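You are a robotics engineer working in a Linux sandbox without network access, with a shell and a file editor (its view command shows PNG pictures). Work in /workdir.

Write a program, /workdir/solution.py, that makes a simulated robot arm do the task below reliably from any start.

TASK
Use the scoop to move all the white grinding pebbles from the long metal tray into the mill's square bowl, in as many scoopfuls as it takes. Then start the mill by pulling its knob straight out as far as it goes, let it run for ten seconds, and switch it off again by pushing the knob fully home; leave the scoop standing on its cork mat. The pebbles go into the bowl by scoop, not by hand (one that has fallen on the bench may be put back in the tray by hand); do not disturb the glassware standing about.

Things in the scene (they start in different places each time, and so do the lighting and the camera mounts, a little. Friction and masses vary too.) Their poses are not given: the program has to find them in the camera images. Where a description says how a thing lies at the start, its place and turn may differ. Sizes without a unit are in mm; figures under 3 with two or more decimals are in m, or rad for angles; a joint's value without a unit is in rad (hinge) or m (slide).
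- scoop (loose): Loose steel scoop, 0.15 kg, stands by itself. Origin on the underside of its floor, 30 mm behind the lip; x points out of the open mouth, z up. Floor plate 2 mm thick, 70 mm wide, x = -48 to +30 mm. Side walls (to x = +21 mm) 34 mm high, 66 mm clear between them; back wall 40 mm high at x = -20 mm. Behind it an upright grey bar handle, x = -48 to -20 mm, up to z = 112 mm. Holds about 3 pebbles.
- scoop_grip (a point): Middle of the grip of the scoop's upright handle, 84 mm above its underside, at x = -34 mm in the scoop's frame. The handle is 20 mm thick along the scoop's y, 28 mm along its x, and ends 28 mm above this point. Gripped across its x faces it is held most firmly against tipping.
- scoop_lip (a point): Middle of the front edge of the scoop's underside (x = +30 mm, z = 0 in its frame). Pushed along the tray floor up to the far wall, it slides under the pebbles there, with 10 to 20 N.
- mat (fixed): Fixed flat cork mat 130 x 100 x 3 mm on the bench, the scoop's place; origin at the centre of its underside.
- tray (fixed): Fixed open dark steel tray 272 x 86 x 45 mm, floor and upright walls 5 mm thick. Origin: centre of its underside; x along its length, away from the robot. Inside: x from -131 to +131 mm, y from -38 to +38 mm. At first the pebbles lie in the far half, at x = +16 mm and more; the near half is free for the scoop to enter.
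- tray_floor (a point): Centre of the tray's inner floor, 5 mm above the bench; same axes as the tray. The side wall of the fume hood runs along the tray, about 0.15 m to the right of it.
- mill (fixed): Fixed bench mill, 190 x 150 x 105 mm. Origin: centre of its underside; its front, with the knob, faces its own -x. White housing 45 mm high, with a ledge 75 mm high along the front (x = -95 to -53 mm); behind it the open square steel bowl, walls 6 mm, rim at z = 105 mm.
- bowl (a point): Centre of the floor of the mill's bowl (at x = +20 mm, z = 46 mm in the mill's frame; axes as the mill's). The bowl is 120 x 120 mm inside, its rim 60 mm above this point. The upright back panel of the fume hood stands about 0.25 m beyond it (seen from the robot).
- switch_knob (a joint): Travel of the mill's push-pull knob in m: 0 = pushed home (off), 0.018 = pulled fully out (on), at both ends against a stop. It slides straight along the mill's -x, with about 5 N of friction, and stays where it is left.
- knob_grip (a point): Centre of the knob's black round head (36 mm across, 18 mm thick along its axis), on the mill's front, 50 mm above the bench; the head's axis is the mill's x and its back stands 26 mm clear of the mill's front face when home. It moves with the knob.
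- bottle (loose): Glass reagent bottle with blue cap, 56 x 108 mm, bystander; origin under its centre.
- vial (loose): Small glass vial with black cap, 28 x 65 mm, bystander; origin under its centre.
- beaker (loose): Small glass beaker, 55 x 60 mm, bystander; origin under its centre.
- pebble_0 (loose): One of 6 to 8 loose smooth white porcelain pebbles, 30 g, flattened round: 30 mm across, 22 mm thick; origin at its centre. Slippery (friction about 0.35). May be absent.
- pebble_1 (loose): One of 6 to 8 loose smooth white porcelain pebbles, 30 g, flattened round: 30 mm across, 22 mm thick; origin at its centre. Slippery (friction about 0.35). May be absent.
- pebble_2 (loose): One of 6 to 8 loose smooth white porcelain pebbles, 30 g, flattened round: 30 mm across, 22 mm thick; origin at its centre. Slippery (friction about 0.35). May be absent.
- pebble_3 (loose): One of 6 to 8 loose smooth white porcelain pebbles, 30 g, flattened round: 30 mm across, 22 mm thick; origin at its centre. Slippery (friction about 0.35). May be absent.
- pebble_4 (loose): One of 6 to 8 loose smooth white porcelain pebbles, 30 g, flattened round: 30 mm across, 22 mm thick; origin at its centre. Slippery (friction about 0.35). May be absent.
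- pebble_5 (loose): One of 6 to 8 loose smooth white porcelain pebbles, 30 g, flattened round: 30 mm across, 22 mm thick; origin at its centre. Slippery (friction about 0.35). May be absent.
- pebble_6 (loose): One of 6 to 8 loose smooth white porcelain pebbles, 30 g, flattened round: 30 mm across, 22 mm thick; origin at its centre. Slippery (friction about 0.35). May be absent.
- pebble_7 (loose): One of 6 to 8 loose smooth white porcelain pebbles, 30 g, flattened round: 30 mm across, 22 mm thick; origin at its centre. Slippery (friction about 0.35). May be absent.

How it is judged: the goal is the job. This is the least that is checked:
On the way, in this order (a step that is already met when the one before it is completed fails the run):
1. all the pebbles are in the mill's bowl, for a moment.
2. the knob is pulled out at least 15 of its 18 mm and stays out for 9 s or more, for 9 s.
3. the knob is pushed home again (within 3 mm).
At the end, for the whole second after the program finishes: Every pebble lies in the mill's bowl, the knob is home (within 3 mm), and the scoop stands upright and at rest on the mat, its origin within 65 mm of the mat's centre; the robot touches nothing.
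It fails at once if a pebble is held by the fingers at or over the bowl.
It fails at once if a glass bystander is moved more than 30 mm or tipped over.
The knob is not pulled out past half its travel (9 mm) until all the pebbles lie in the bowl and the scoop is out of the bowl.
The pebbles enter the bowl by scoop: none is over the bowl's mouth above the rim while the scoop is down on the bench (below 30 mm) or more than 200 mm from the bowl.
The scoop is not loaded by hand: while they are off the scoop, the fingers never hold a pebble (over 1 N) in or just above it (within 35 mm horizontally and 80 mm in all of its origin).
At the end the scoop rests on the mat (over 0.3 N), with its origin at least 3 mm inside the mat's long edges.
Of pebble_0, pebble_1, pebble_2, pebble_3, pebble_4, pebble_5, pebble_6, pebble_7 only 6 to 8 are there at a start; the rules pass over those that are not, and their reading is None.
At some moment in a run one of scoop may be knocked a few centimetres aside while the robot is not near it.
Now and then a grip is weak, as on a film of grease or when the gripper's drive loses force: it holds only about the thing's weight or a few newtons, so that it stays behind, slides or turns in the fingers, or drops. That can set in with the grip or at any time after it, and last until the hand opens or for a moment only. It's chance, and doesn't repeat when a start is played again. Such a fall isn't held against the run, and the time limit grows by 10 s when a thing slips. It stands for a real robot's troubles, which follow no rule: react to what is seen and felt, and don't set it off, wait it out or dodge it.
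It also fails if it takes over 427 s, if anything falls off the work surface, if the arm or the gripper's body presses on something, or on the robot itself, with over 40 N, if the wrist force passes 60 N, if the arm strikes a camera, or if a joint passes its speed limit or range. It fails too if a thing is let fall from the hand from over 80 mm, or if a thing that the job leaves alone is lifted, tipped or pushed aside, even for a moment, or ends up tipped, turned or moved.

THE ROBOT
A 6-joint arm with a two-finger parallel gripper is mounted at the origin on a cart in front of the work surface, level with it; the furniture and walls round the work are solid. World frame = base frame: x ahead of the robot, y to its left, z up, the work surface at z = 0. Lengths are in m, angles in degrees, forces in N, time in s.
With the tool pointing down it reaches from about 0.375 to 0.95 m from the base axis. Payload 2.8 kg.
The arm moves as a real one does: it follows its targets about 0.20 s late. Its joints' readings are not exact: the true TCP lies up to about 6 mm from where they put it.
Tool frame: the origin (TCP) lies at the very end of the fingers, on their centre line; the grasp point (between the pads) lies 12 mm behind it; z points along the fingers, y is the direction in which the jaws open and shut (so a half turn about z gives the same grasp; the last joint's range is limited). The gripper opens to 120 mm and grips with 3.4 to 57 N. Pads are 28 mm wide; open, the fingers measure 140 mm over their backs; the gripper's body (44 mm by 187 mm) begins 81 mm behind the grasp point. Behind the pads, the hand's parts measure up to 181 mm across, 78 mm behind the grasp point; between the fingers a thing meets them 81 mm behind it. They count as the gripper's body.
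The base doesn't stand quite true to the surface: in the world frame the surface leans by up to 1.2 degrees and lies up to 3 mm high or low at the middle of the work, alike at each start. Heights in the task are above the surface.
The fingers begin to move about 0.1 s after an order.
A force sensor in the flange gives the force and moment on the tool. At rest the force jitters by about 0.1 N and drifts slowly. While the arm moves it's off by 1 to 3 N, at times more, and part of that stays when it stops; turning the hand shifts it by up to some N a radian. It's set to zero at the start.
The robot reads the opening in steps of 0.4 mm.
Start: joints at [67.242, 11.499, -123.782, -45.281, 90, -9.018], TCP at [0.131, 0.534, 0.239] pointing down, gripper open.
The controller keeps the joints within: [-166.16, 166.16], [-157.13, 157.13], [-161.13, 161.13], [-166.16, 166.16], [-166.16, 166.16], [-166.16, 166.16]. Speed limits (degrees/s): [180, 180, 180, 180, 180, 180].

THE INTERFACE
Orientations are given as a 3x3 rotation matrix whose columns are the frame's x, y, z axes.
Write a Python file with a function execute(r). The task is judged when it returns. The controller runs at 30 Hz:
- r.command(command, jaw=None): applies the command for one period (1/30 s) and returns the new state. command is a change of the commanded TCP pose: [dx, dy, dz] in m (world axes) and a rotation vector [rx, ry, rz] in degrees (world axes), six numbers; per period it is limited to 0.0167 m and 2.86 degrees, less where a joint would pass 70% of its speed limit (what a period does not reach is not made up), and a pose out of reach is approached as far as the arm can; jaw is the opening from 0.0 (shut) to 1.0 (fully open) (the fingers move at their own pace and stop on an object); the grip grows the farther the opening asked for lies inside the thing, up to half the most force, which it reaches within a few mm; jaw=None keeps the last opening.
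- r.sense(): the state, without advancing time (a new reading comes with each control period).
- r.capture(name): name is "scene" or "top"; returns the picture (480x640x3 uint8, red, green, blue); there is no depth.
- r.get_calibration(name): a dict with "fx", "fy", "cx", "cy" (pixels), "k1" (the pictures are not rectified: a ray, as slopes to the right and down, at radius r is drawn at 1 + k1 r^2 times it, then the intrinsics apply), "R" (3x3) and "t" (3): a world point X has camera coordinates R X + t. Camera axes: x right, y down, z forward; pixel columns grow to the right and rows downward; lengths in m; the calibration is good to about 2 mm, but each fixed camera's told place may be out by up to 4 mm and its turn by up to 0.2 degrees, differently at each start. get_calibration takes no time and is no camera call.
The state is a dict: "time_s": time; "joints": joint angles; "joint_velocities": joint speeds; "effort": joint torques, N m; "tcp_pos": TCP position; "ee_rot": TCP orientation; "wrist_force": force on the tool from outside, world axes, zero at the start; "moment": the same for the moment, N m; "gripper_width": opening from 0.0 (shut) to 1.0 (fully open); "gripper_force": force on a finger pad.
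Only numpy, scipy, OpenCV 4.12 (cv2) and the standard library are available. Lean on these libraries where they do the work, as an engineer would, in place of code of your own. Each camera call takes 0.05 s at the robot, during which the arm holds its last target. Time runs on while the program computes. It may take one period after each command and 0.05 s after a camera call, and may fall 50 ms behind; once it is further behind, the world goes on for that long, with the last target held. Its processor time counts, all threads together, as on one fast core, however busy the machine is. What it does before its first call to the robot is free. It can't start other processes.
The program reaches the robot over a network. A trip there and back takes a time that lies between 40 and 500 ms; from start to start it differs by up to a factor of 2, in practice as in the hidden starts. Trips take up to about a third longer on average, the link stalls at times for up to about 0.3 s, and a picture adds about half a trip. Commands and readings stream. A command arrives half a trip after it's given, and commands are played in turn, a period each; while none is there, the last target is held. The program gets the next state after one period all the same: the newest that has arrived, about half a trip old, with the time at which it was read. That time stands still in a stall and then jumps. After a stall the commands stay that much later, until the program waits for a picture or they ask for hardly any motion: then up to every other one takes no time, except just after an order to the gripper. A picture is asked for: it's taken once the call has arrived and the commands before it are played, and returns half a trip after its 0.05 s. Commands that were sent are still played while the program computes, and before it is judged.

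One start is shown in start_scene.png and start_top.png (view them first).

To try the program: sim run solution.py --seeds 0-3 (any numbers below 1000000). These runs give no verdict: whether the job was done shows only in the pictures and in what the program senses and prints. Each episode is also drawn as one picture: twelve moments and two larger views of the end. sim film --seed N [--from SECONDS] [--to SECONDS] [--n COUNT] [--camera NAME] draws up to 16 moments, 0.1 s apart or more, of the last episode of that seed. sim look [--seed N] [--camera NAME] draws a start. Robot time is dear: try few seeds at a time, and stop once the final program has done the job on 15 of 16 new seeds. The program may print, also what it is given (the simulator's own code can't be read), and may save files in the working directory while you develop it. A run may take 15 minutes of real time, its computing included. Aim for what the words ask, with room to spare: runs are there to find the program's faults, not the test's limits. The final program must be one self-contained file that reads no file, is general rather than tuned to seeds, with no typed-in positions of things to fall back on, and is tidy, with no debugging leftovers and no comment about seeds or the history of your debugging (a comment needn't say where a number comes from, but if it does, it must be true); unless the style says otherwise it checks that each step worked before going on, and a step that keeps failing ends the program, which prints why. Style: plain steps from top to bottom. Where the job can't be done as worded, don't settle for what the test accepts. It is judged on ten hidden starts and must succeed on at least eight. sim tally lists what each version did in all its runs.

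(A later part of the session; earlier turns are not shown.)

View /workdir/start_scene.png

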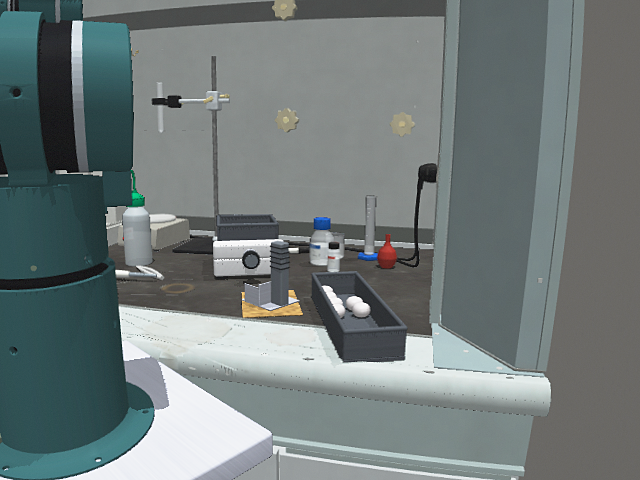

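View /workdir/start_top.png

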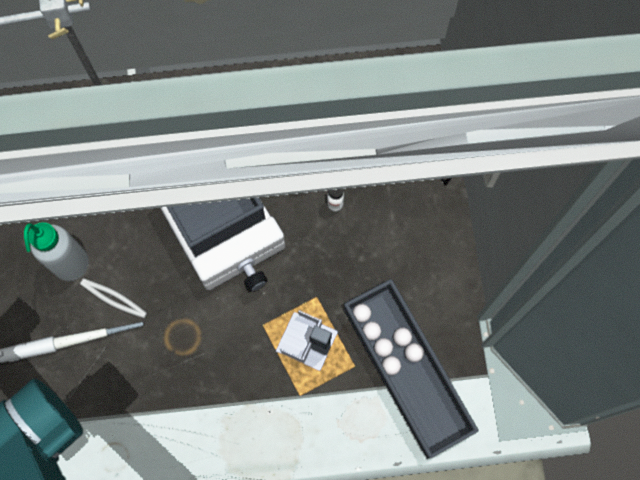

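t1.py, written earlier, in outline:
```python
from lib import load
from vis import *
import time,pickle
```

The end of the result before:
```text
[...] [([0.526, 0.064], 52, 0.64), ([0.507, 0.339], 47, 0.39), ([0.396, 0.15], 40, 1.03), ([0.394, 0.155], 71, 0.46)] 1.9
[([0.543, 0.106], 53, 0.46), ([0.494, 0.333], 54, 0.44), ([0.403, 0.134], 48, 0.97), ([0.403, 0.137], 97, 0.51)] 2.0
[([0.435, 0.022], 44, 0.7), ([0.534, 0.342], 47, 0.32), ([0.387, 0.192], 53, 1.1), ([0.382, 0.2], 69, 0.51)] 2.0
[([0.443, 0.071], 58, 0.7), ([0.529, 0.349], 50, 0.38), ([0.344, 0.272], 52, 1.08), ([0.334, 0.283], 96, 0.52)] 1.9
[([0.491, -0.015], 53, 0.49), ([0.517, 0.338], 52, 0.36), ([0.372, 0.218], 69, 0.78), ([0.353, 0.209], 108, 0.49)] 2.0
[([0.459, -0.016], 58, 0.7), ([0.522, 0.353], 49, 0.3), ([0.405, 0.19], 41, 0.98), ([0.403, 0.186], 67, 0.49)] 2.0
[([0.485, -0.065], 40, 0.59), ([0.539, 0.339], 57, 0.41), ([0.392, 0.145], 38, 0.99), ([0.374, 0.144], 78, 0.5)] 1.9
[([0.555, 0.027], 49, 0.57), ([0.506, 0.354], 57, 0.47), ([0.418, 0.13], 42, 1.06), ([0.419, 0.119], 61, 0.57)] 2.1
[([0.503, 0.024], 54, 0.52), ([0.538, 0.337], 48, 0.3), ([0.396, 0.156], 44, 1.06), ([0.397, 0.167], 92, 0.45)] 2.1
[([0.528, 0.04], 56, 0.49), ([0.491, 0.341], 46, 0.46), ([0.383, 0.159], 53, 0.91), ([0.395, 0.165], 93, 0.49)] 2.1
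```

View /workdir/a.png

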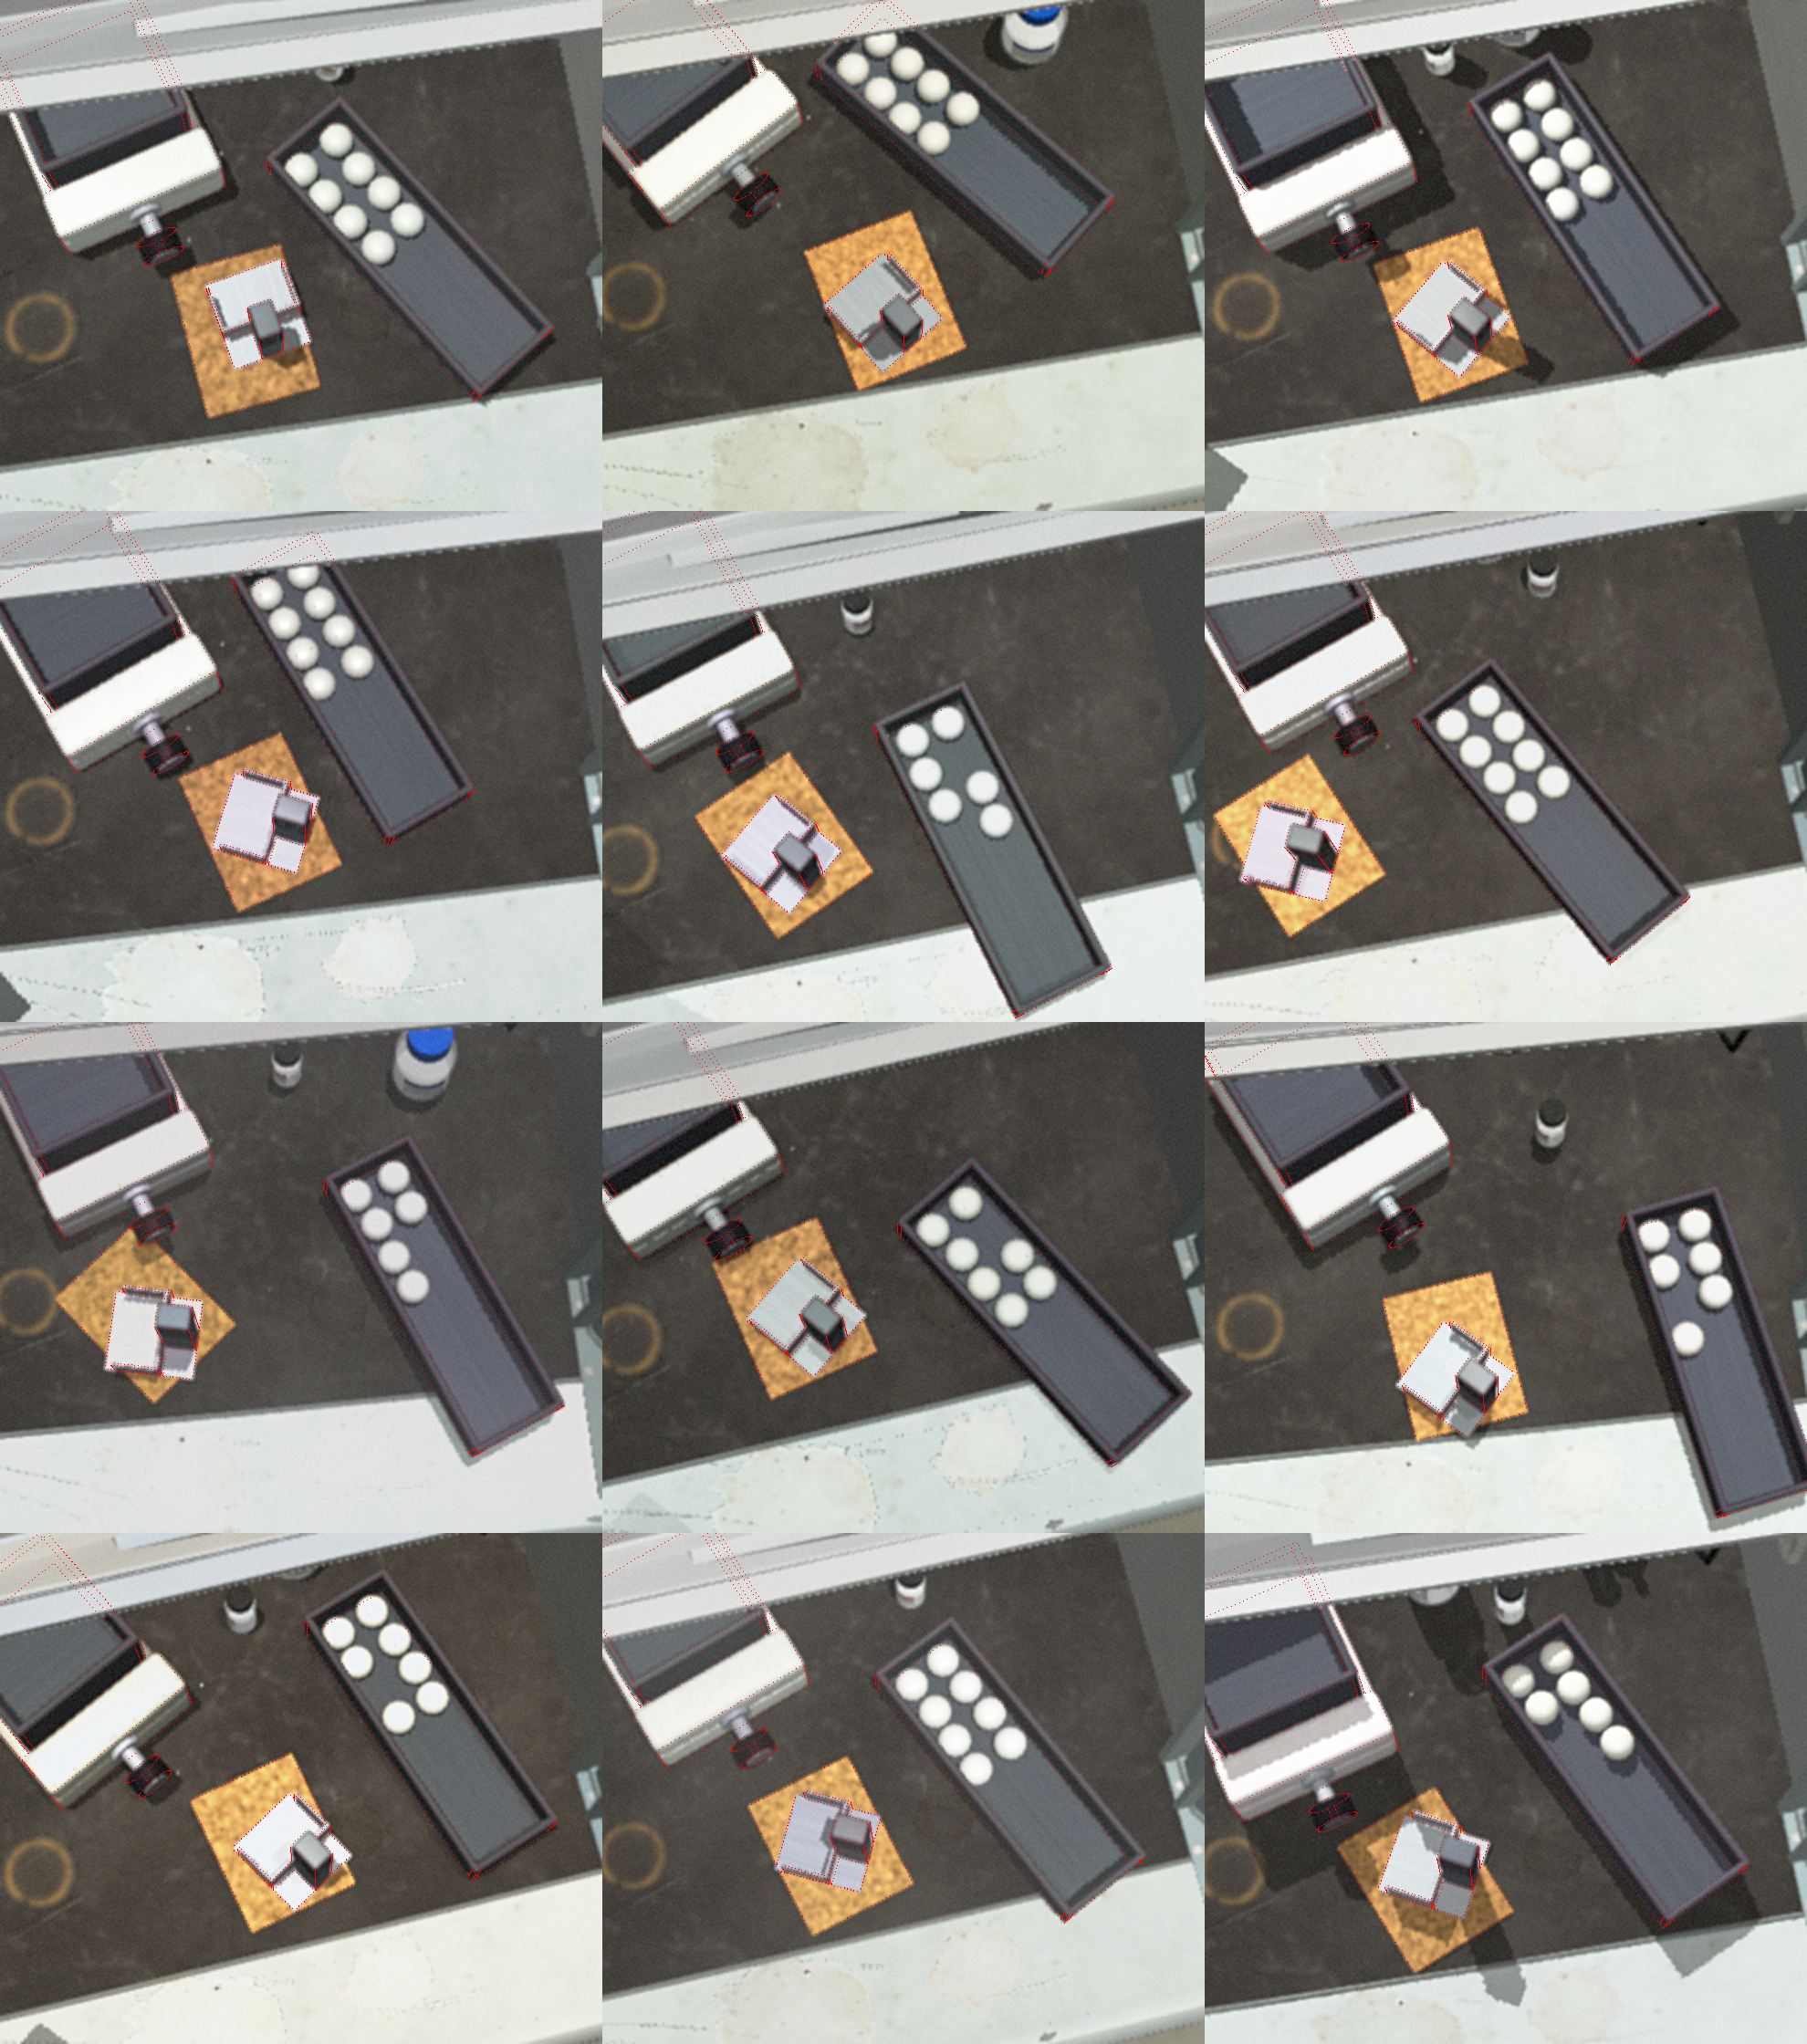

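```bash
cd /workdir; cat > t2.py <<'E'
from t1 import *
res=pickle.load(open('d/res.pkl','rb'))
out=[];A=[]
for d,F in zip(load(),res):
    top=View(d['top'],d['ctop']);sc=View(d['scene'],d['cscene'])
    it=[(s,f) for s,f in zip((TRAY,MILL,MAT,SCOOP),F)]+[(KNOB,F[1]@pose((-.13,0,.05)))]
    row=[];new=[]
    for k in range(4):
        s,T=it[k]
        oth=[o for o in it if o[0] is not s]
        fits=[refine([sc],[(s,I)],T@pose((0,y,z)),'y z',oth) for y in np.arange(-9,10,3)*MM for z in np.arange(-9,10,3)*MM] if k<2 or 1 else 0
        T2,c=max(fits,key=lambda f:f[1])
        dd=T2[:3,3]-T[:3,3]
        v=T[:3,3]-sc.eye; v/=np.linalg.norm(v); l=np.cross([0,0,1],v);l/=np.linalg.norm(l);u=np.cross(v,l)
        row+=[dd@l*1000,dd@u*1000];new.append((s,T2))
    A.append(row);print(np.round(row,1))
    out.append(draw(sc,new,(190,195,230,165),4))
A=np.array(A);print(A.mean(0),np.median(A,0),A.std(0))
cv2.imwrite('a.png',np.vstack([np.hstack(out[i:i+2]) for i in (0,2,10)])[...,::-1])
E
time python3 t2.py
```

View /workdir/a.png

```text
[ 1.5  0.3 -0.8  1.6  1.3  1.5 -1.   0.9]
[-7.  -1.4 -7.  -1.3 -6.9 -1.6 -6.7 -0.3]
[ 4.6 -1.8  4.6 -0.6  5.4 -2.2  5.3 -0.9]
[ 3.5 -0.3  3.7 -2.   3.7 -0.   2.7 -0.7]
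[-1.2  1.7  1.4 -0.4 -0.7  0.9 -0.2  1.3]
[-1.   0.9  0.7 -1.2 -0.8 -0.  -1.6 -0.7]
[2.  2.7 0.7 1.7 1.4 2.1 1.3 2.1]
[ 2.1 -2.7  0.1 -2.8  1.6 -2.3  1.7 -1.8]
[4.3 0.2 5.6 1.2 5.6 0.2 7.5 1.2]
[ 0.   2.1 -0.   0.2 -0.8  1.  -1.   2.4]
[-2.1  2.9 -0.6  2.6 -0.6  2.   0.6  3. ]
[-0.7  0.5  0.1 -0.3 -0.9 -1.5 -2.1 -0.1]
[ 0.503   0.4323  0.7122 -0.1037  0.6864 -0.0018  0.5418  0.5428] [ 0.7907  0.3889  0.4073 -0.3681  0.3402  0.0812  0.2221  0.3967] [3.0993 1.6904 3.0762 1.5557 3.2307 1.5095 3.5072 1.4423]

real	0m38.725s
user	0m39.147s
sys	0m0.180s
```

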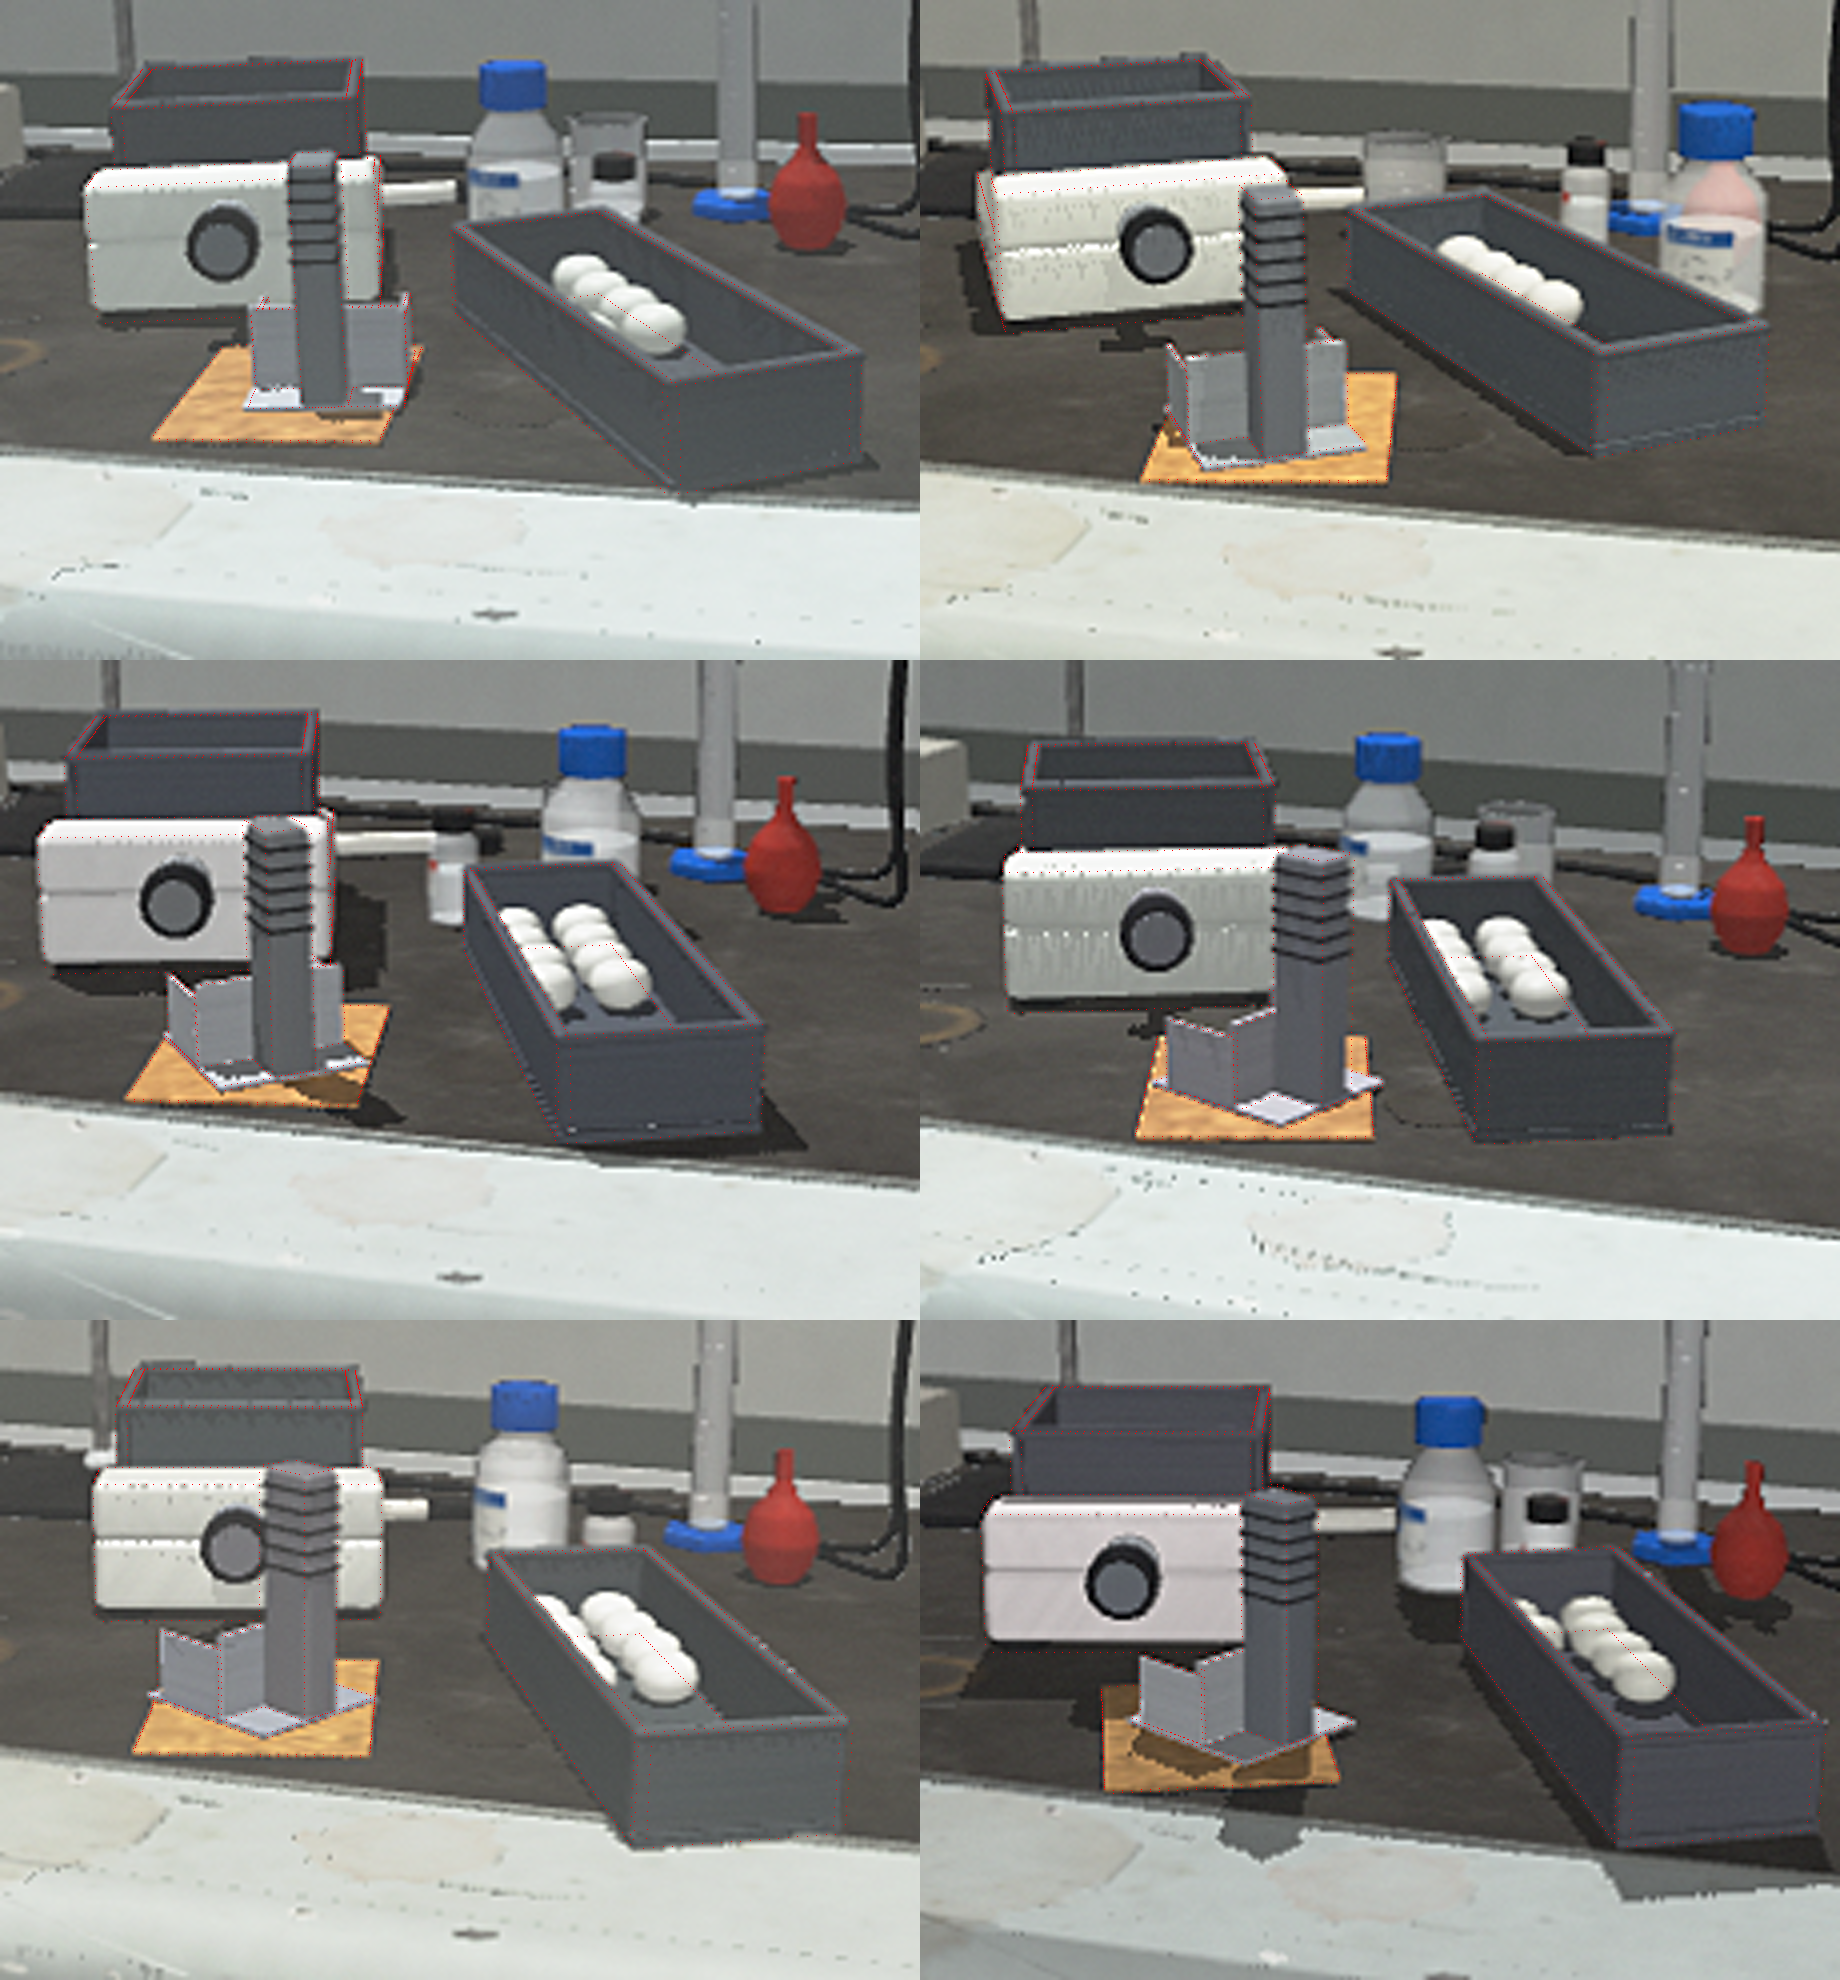

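```bash
cd /workdir; cat > t3.py <<'E'
from t1 import *
L,P,cs,ct=pickle.load(open('d/kin.pkl','rb'))
def H(s):
    T=np.eye(4);T[:3,:3]=s['ee_rot'];T[:3,3]=s['tcp_pos'];return T
def hand(top=-175,bot=-98,hx=22,hy=93.5,px=20,py=88,w=60):
    return Shape([(-hx,hx,-hy,hy,top,bot),(-px,px,-py,py,top-1,top),(-14,14,w,w+10,-88,0),(-14,14,-w-10,-w,-88,0)])
o1=[];o2=[]
for s,a,b in P[1:4]:
    sc=View(a,cs);tp=View(b,ct)
    for top in (-165,-170,-175,-180,-185):
      T,c=refine([sc,tp],[(hand(top),I)],H(s),'x y z',span=3);print(top,(T[:3,3]-s['tcp_pos'])*1000,c)
    h=hand(-175);T,c=refine([sc,tp],[(h,I)],H(s),'x y z',span=3)
    p=sc.project(s['tcp_pos']).astype(int);q=tp.project(apply(T,[0,0,-.15])).astype(int)
    o1.append(draw(sc,[(h,T)],(p[0]-80,p[1]-140,160,160),4));o2.append(draw(tp,[(h,T)],(q[0]-106,q[1]-100,213,200),3))
cv2.imwrite('a.png',np.vstack([np.hstack(o1)[:,:1917],np.hstack(o2)])[...,::-1])
E
time python3 t3.py
```

View /workdir/a.png

```text
-165 [6.9471 3.148  9.4062] 0.35538956447735864
-170 [6.4015 2.3369 9.1804] 0.36901695289715297
-175 [5.4461 1.6635 9.0873] 0.37278245399886556
-180 [4.6174 0.7877 9.3326] 0.43476985503536003
-185 [4.566  0.9114 4.0586] 0.40619443360944274
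-165 [6.2647 1.6768 9.0712] 0.44610661396559903
-170 [5.6997 1.1333 8.9613] 0.458834596423746
-175 [5.0529 0.8268 8.7671] 0.48131943815538714
-180 [4.3444 0.3674 8.8252] 0.5220924374882663
-185 [4.224  0.2455 4.993 ] 0.4904476677832176
-165 [11.0366  1.8561 15.5722] 0.33973682018399165
-170 [ 9.3204  1.8582 10.3173] 0.34904381745028884
-175 [7.4007 1.4112 7.1858] 0.4042508124903202
-180 [5.1999 0.4601 8.2743] 0.44907975958410096
-185 [3.3084 0.2121 4.5369] 0.4349395380233633

real	0m1.602s
user	0m2.021s
sys	0m0.107s
```

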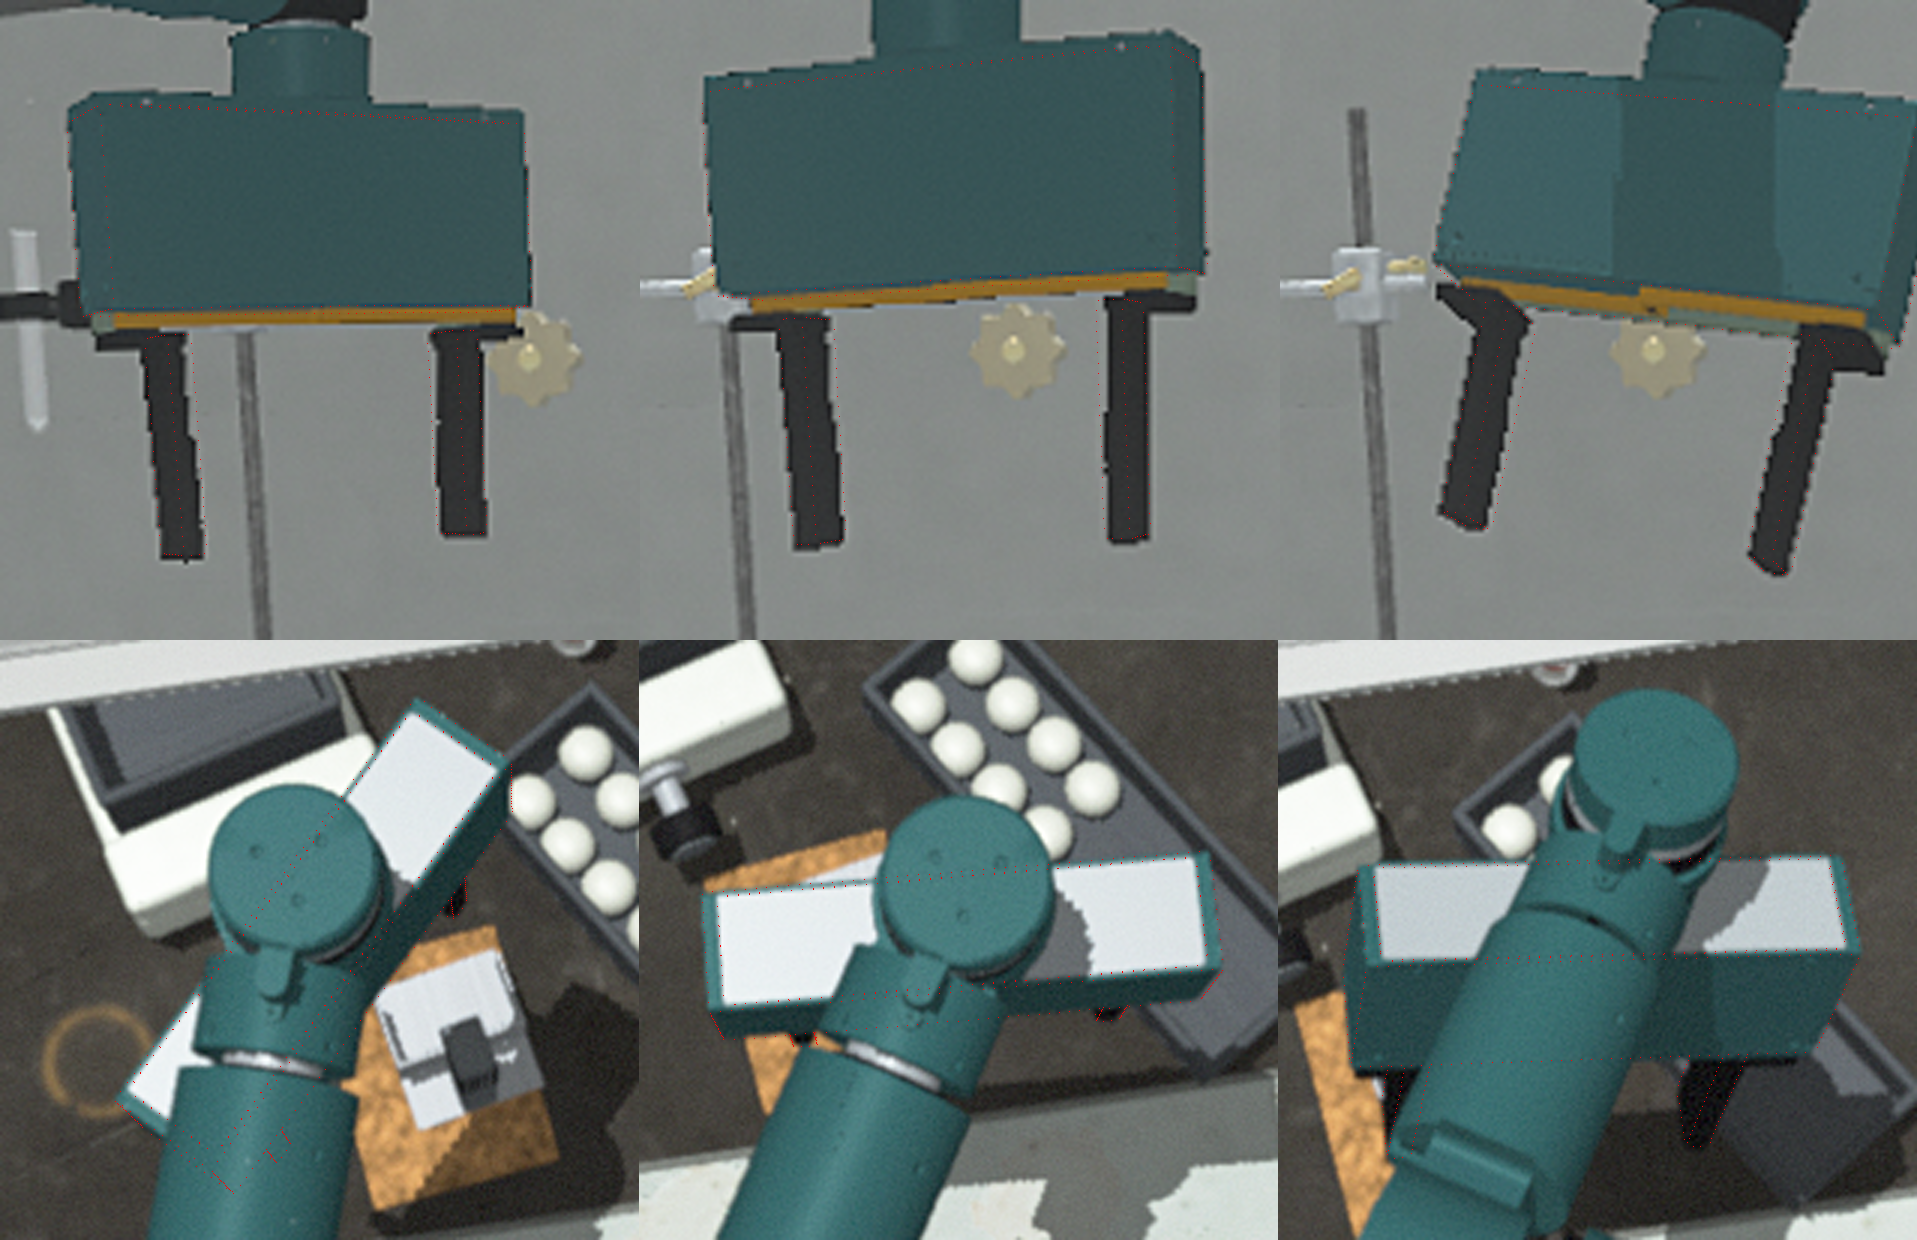

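```bash
cd /workdir; cat > t4.py <<'E'
from t1 import *
L,P,cs,ct=pickle.load(open('d/kin.pkl','rb'))
def H(s):
    T=np.eye(4);T[:3,:3]=s['ee_rot'];T[:3,3]=s['tcp_pos'];return T
def hand(top=-183,bot=-98,hx=22,hy=93.5,px=20,py=88,fw=12,t=10):
    return Shape([(-hx,hx,-hy,hy,top,bot),(-px,px,-py,py,top-.5,top),(-fw,fw,60,60+t,-88,-24),(-fw,fw,-60-t,-60,-88,-24),(-14,14,60,70,-24,0),(-14,14,-70,-60,-24,0)])
V=[(H(s),[View(a,cs),View(b,ct)]) for s,a,b in P[1:5]]
def cost(v):
    h=hand(*v[3:]);c=[]
    for T,vs in V:
        T=pose(v[:3]*MM)@T
        for w in vs: c.append(w.contrast(h,T,w.edges(h,T)).mean())
    return -np.mean(c)
v=np.array([4.3,.3,6,-183,-98,22,93.5,20,88,12,10])
for rep in range(3):
  for k in range(len(v)):
    g=np.arange(-4,4.1,.5);c=[cost(v+np.eye(len(v))[k]*x) for x in g];v[k]+=g[np.argmin(c)]
  print(v,cost(v))
for dz in range(-4,5):
    u=v.copy();u[2]+=dz;u[3]+=dz;u[4]+=dz;print(dz,cost(u))
E
time python3 t4.py
```

```text
[   4.8    0.8    6.  -182.5 -101.    21.5   93.5   20.5   87.5   11.    11.5] -0.4880370759121114
[   4.8    0.8    6.  -182.5 -100.5   21.5   93.5   20.5   87.5    9.5   13. ] -0.49272784805761294
[   4.8    0.8    6.  -182.5 -100.5   21.5   93.5   20.5   87.5    9.    13. ] -0.4935686043175585
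-4 -0.4411929291469958
-3 -0.4565575166026795
-2 -0.4723320310362651
-1 -0.48473994394899855
0 -0.4935686043175585
1 -0.4936979358294667
2 -0.4899226300741023
3 -0.48127704121040266
4 -0.4690326279433734

real	0m12.357s
user	0m12.749s
sys	0m0.153s
```

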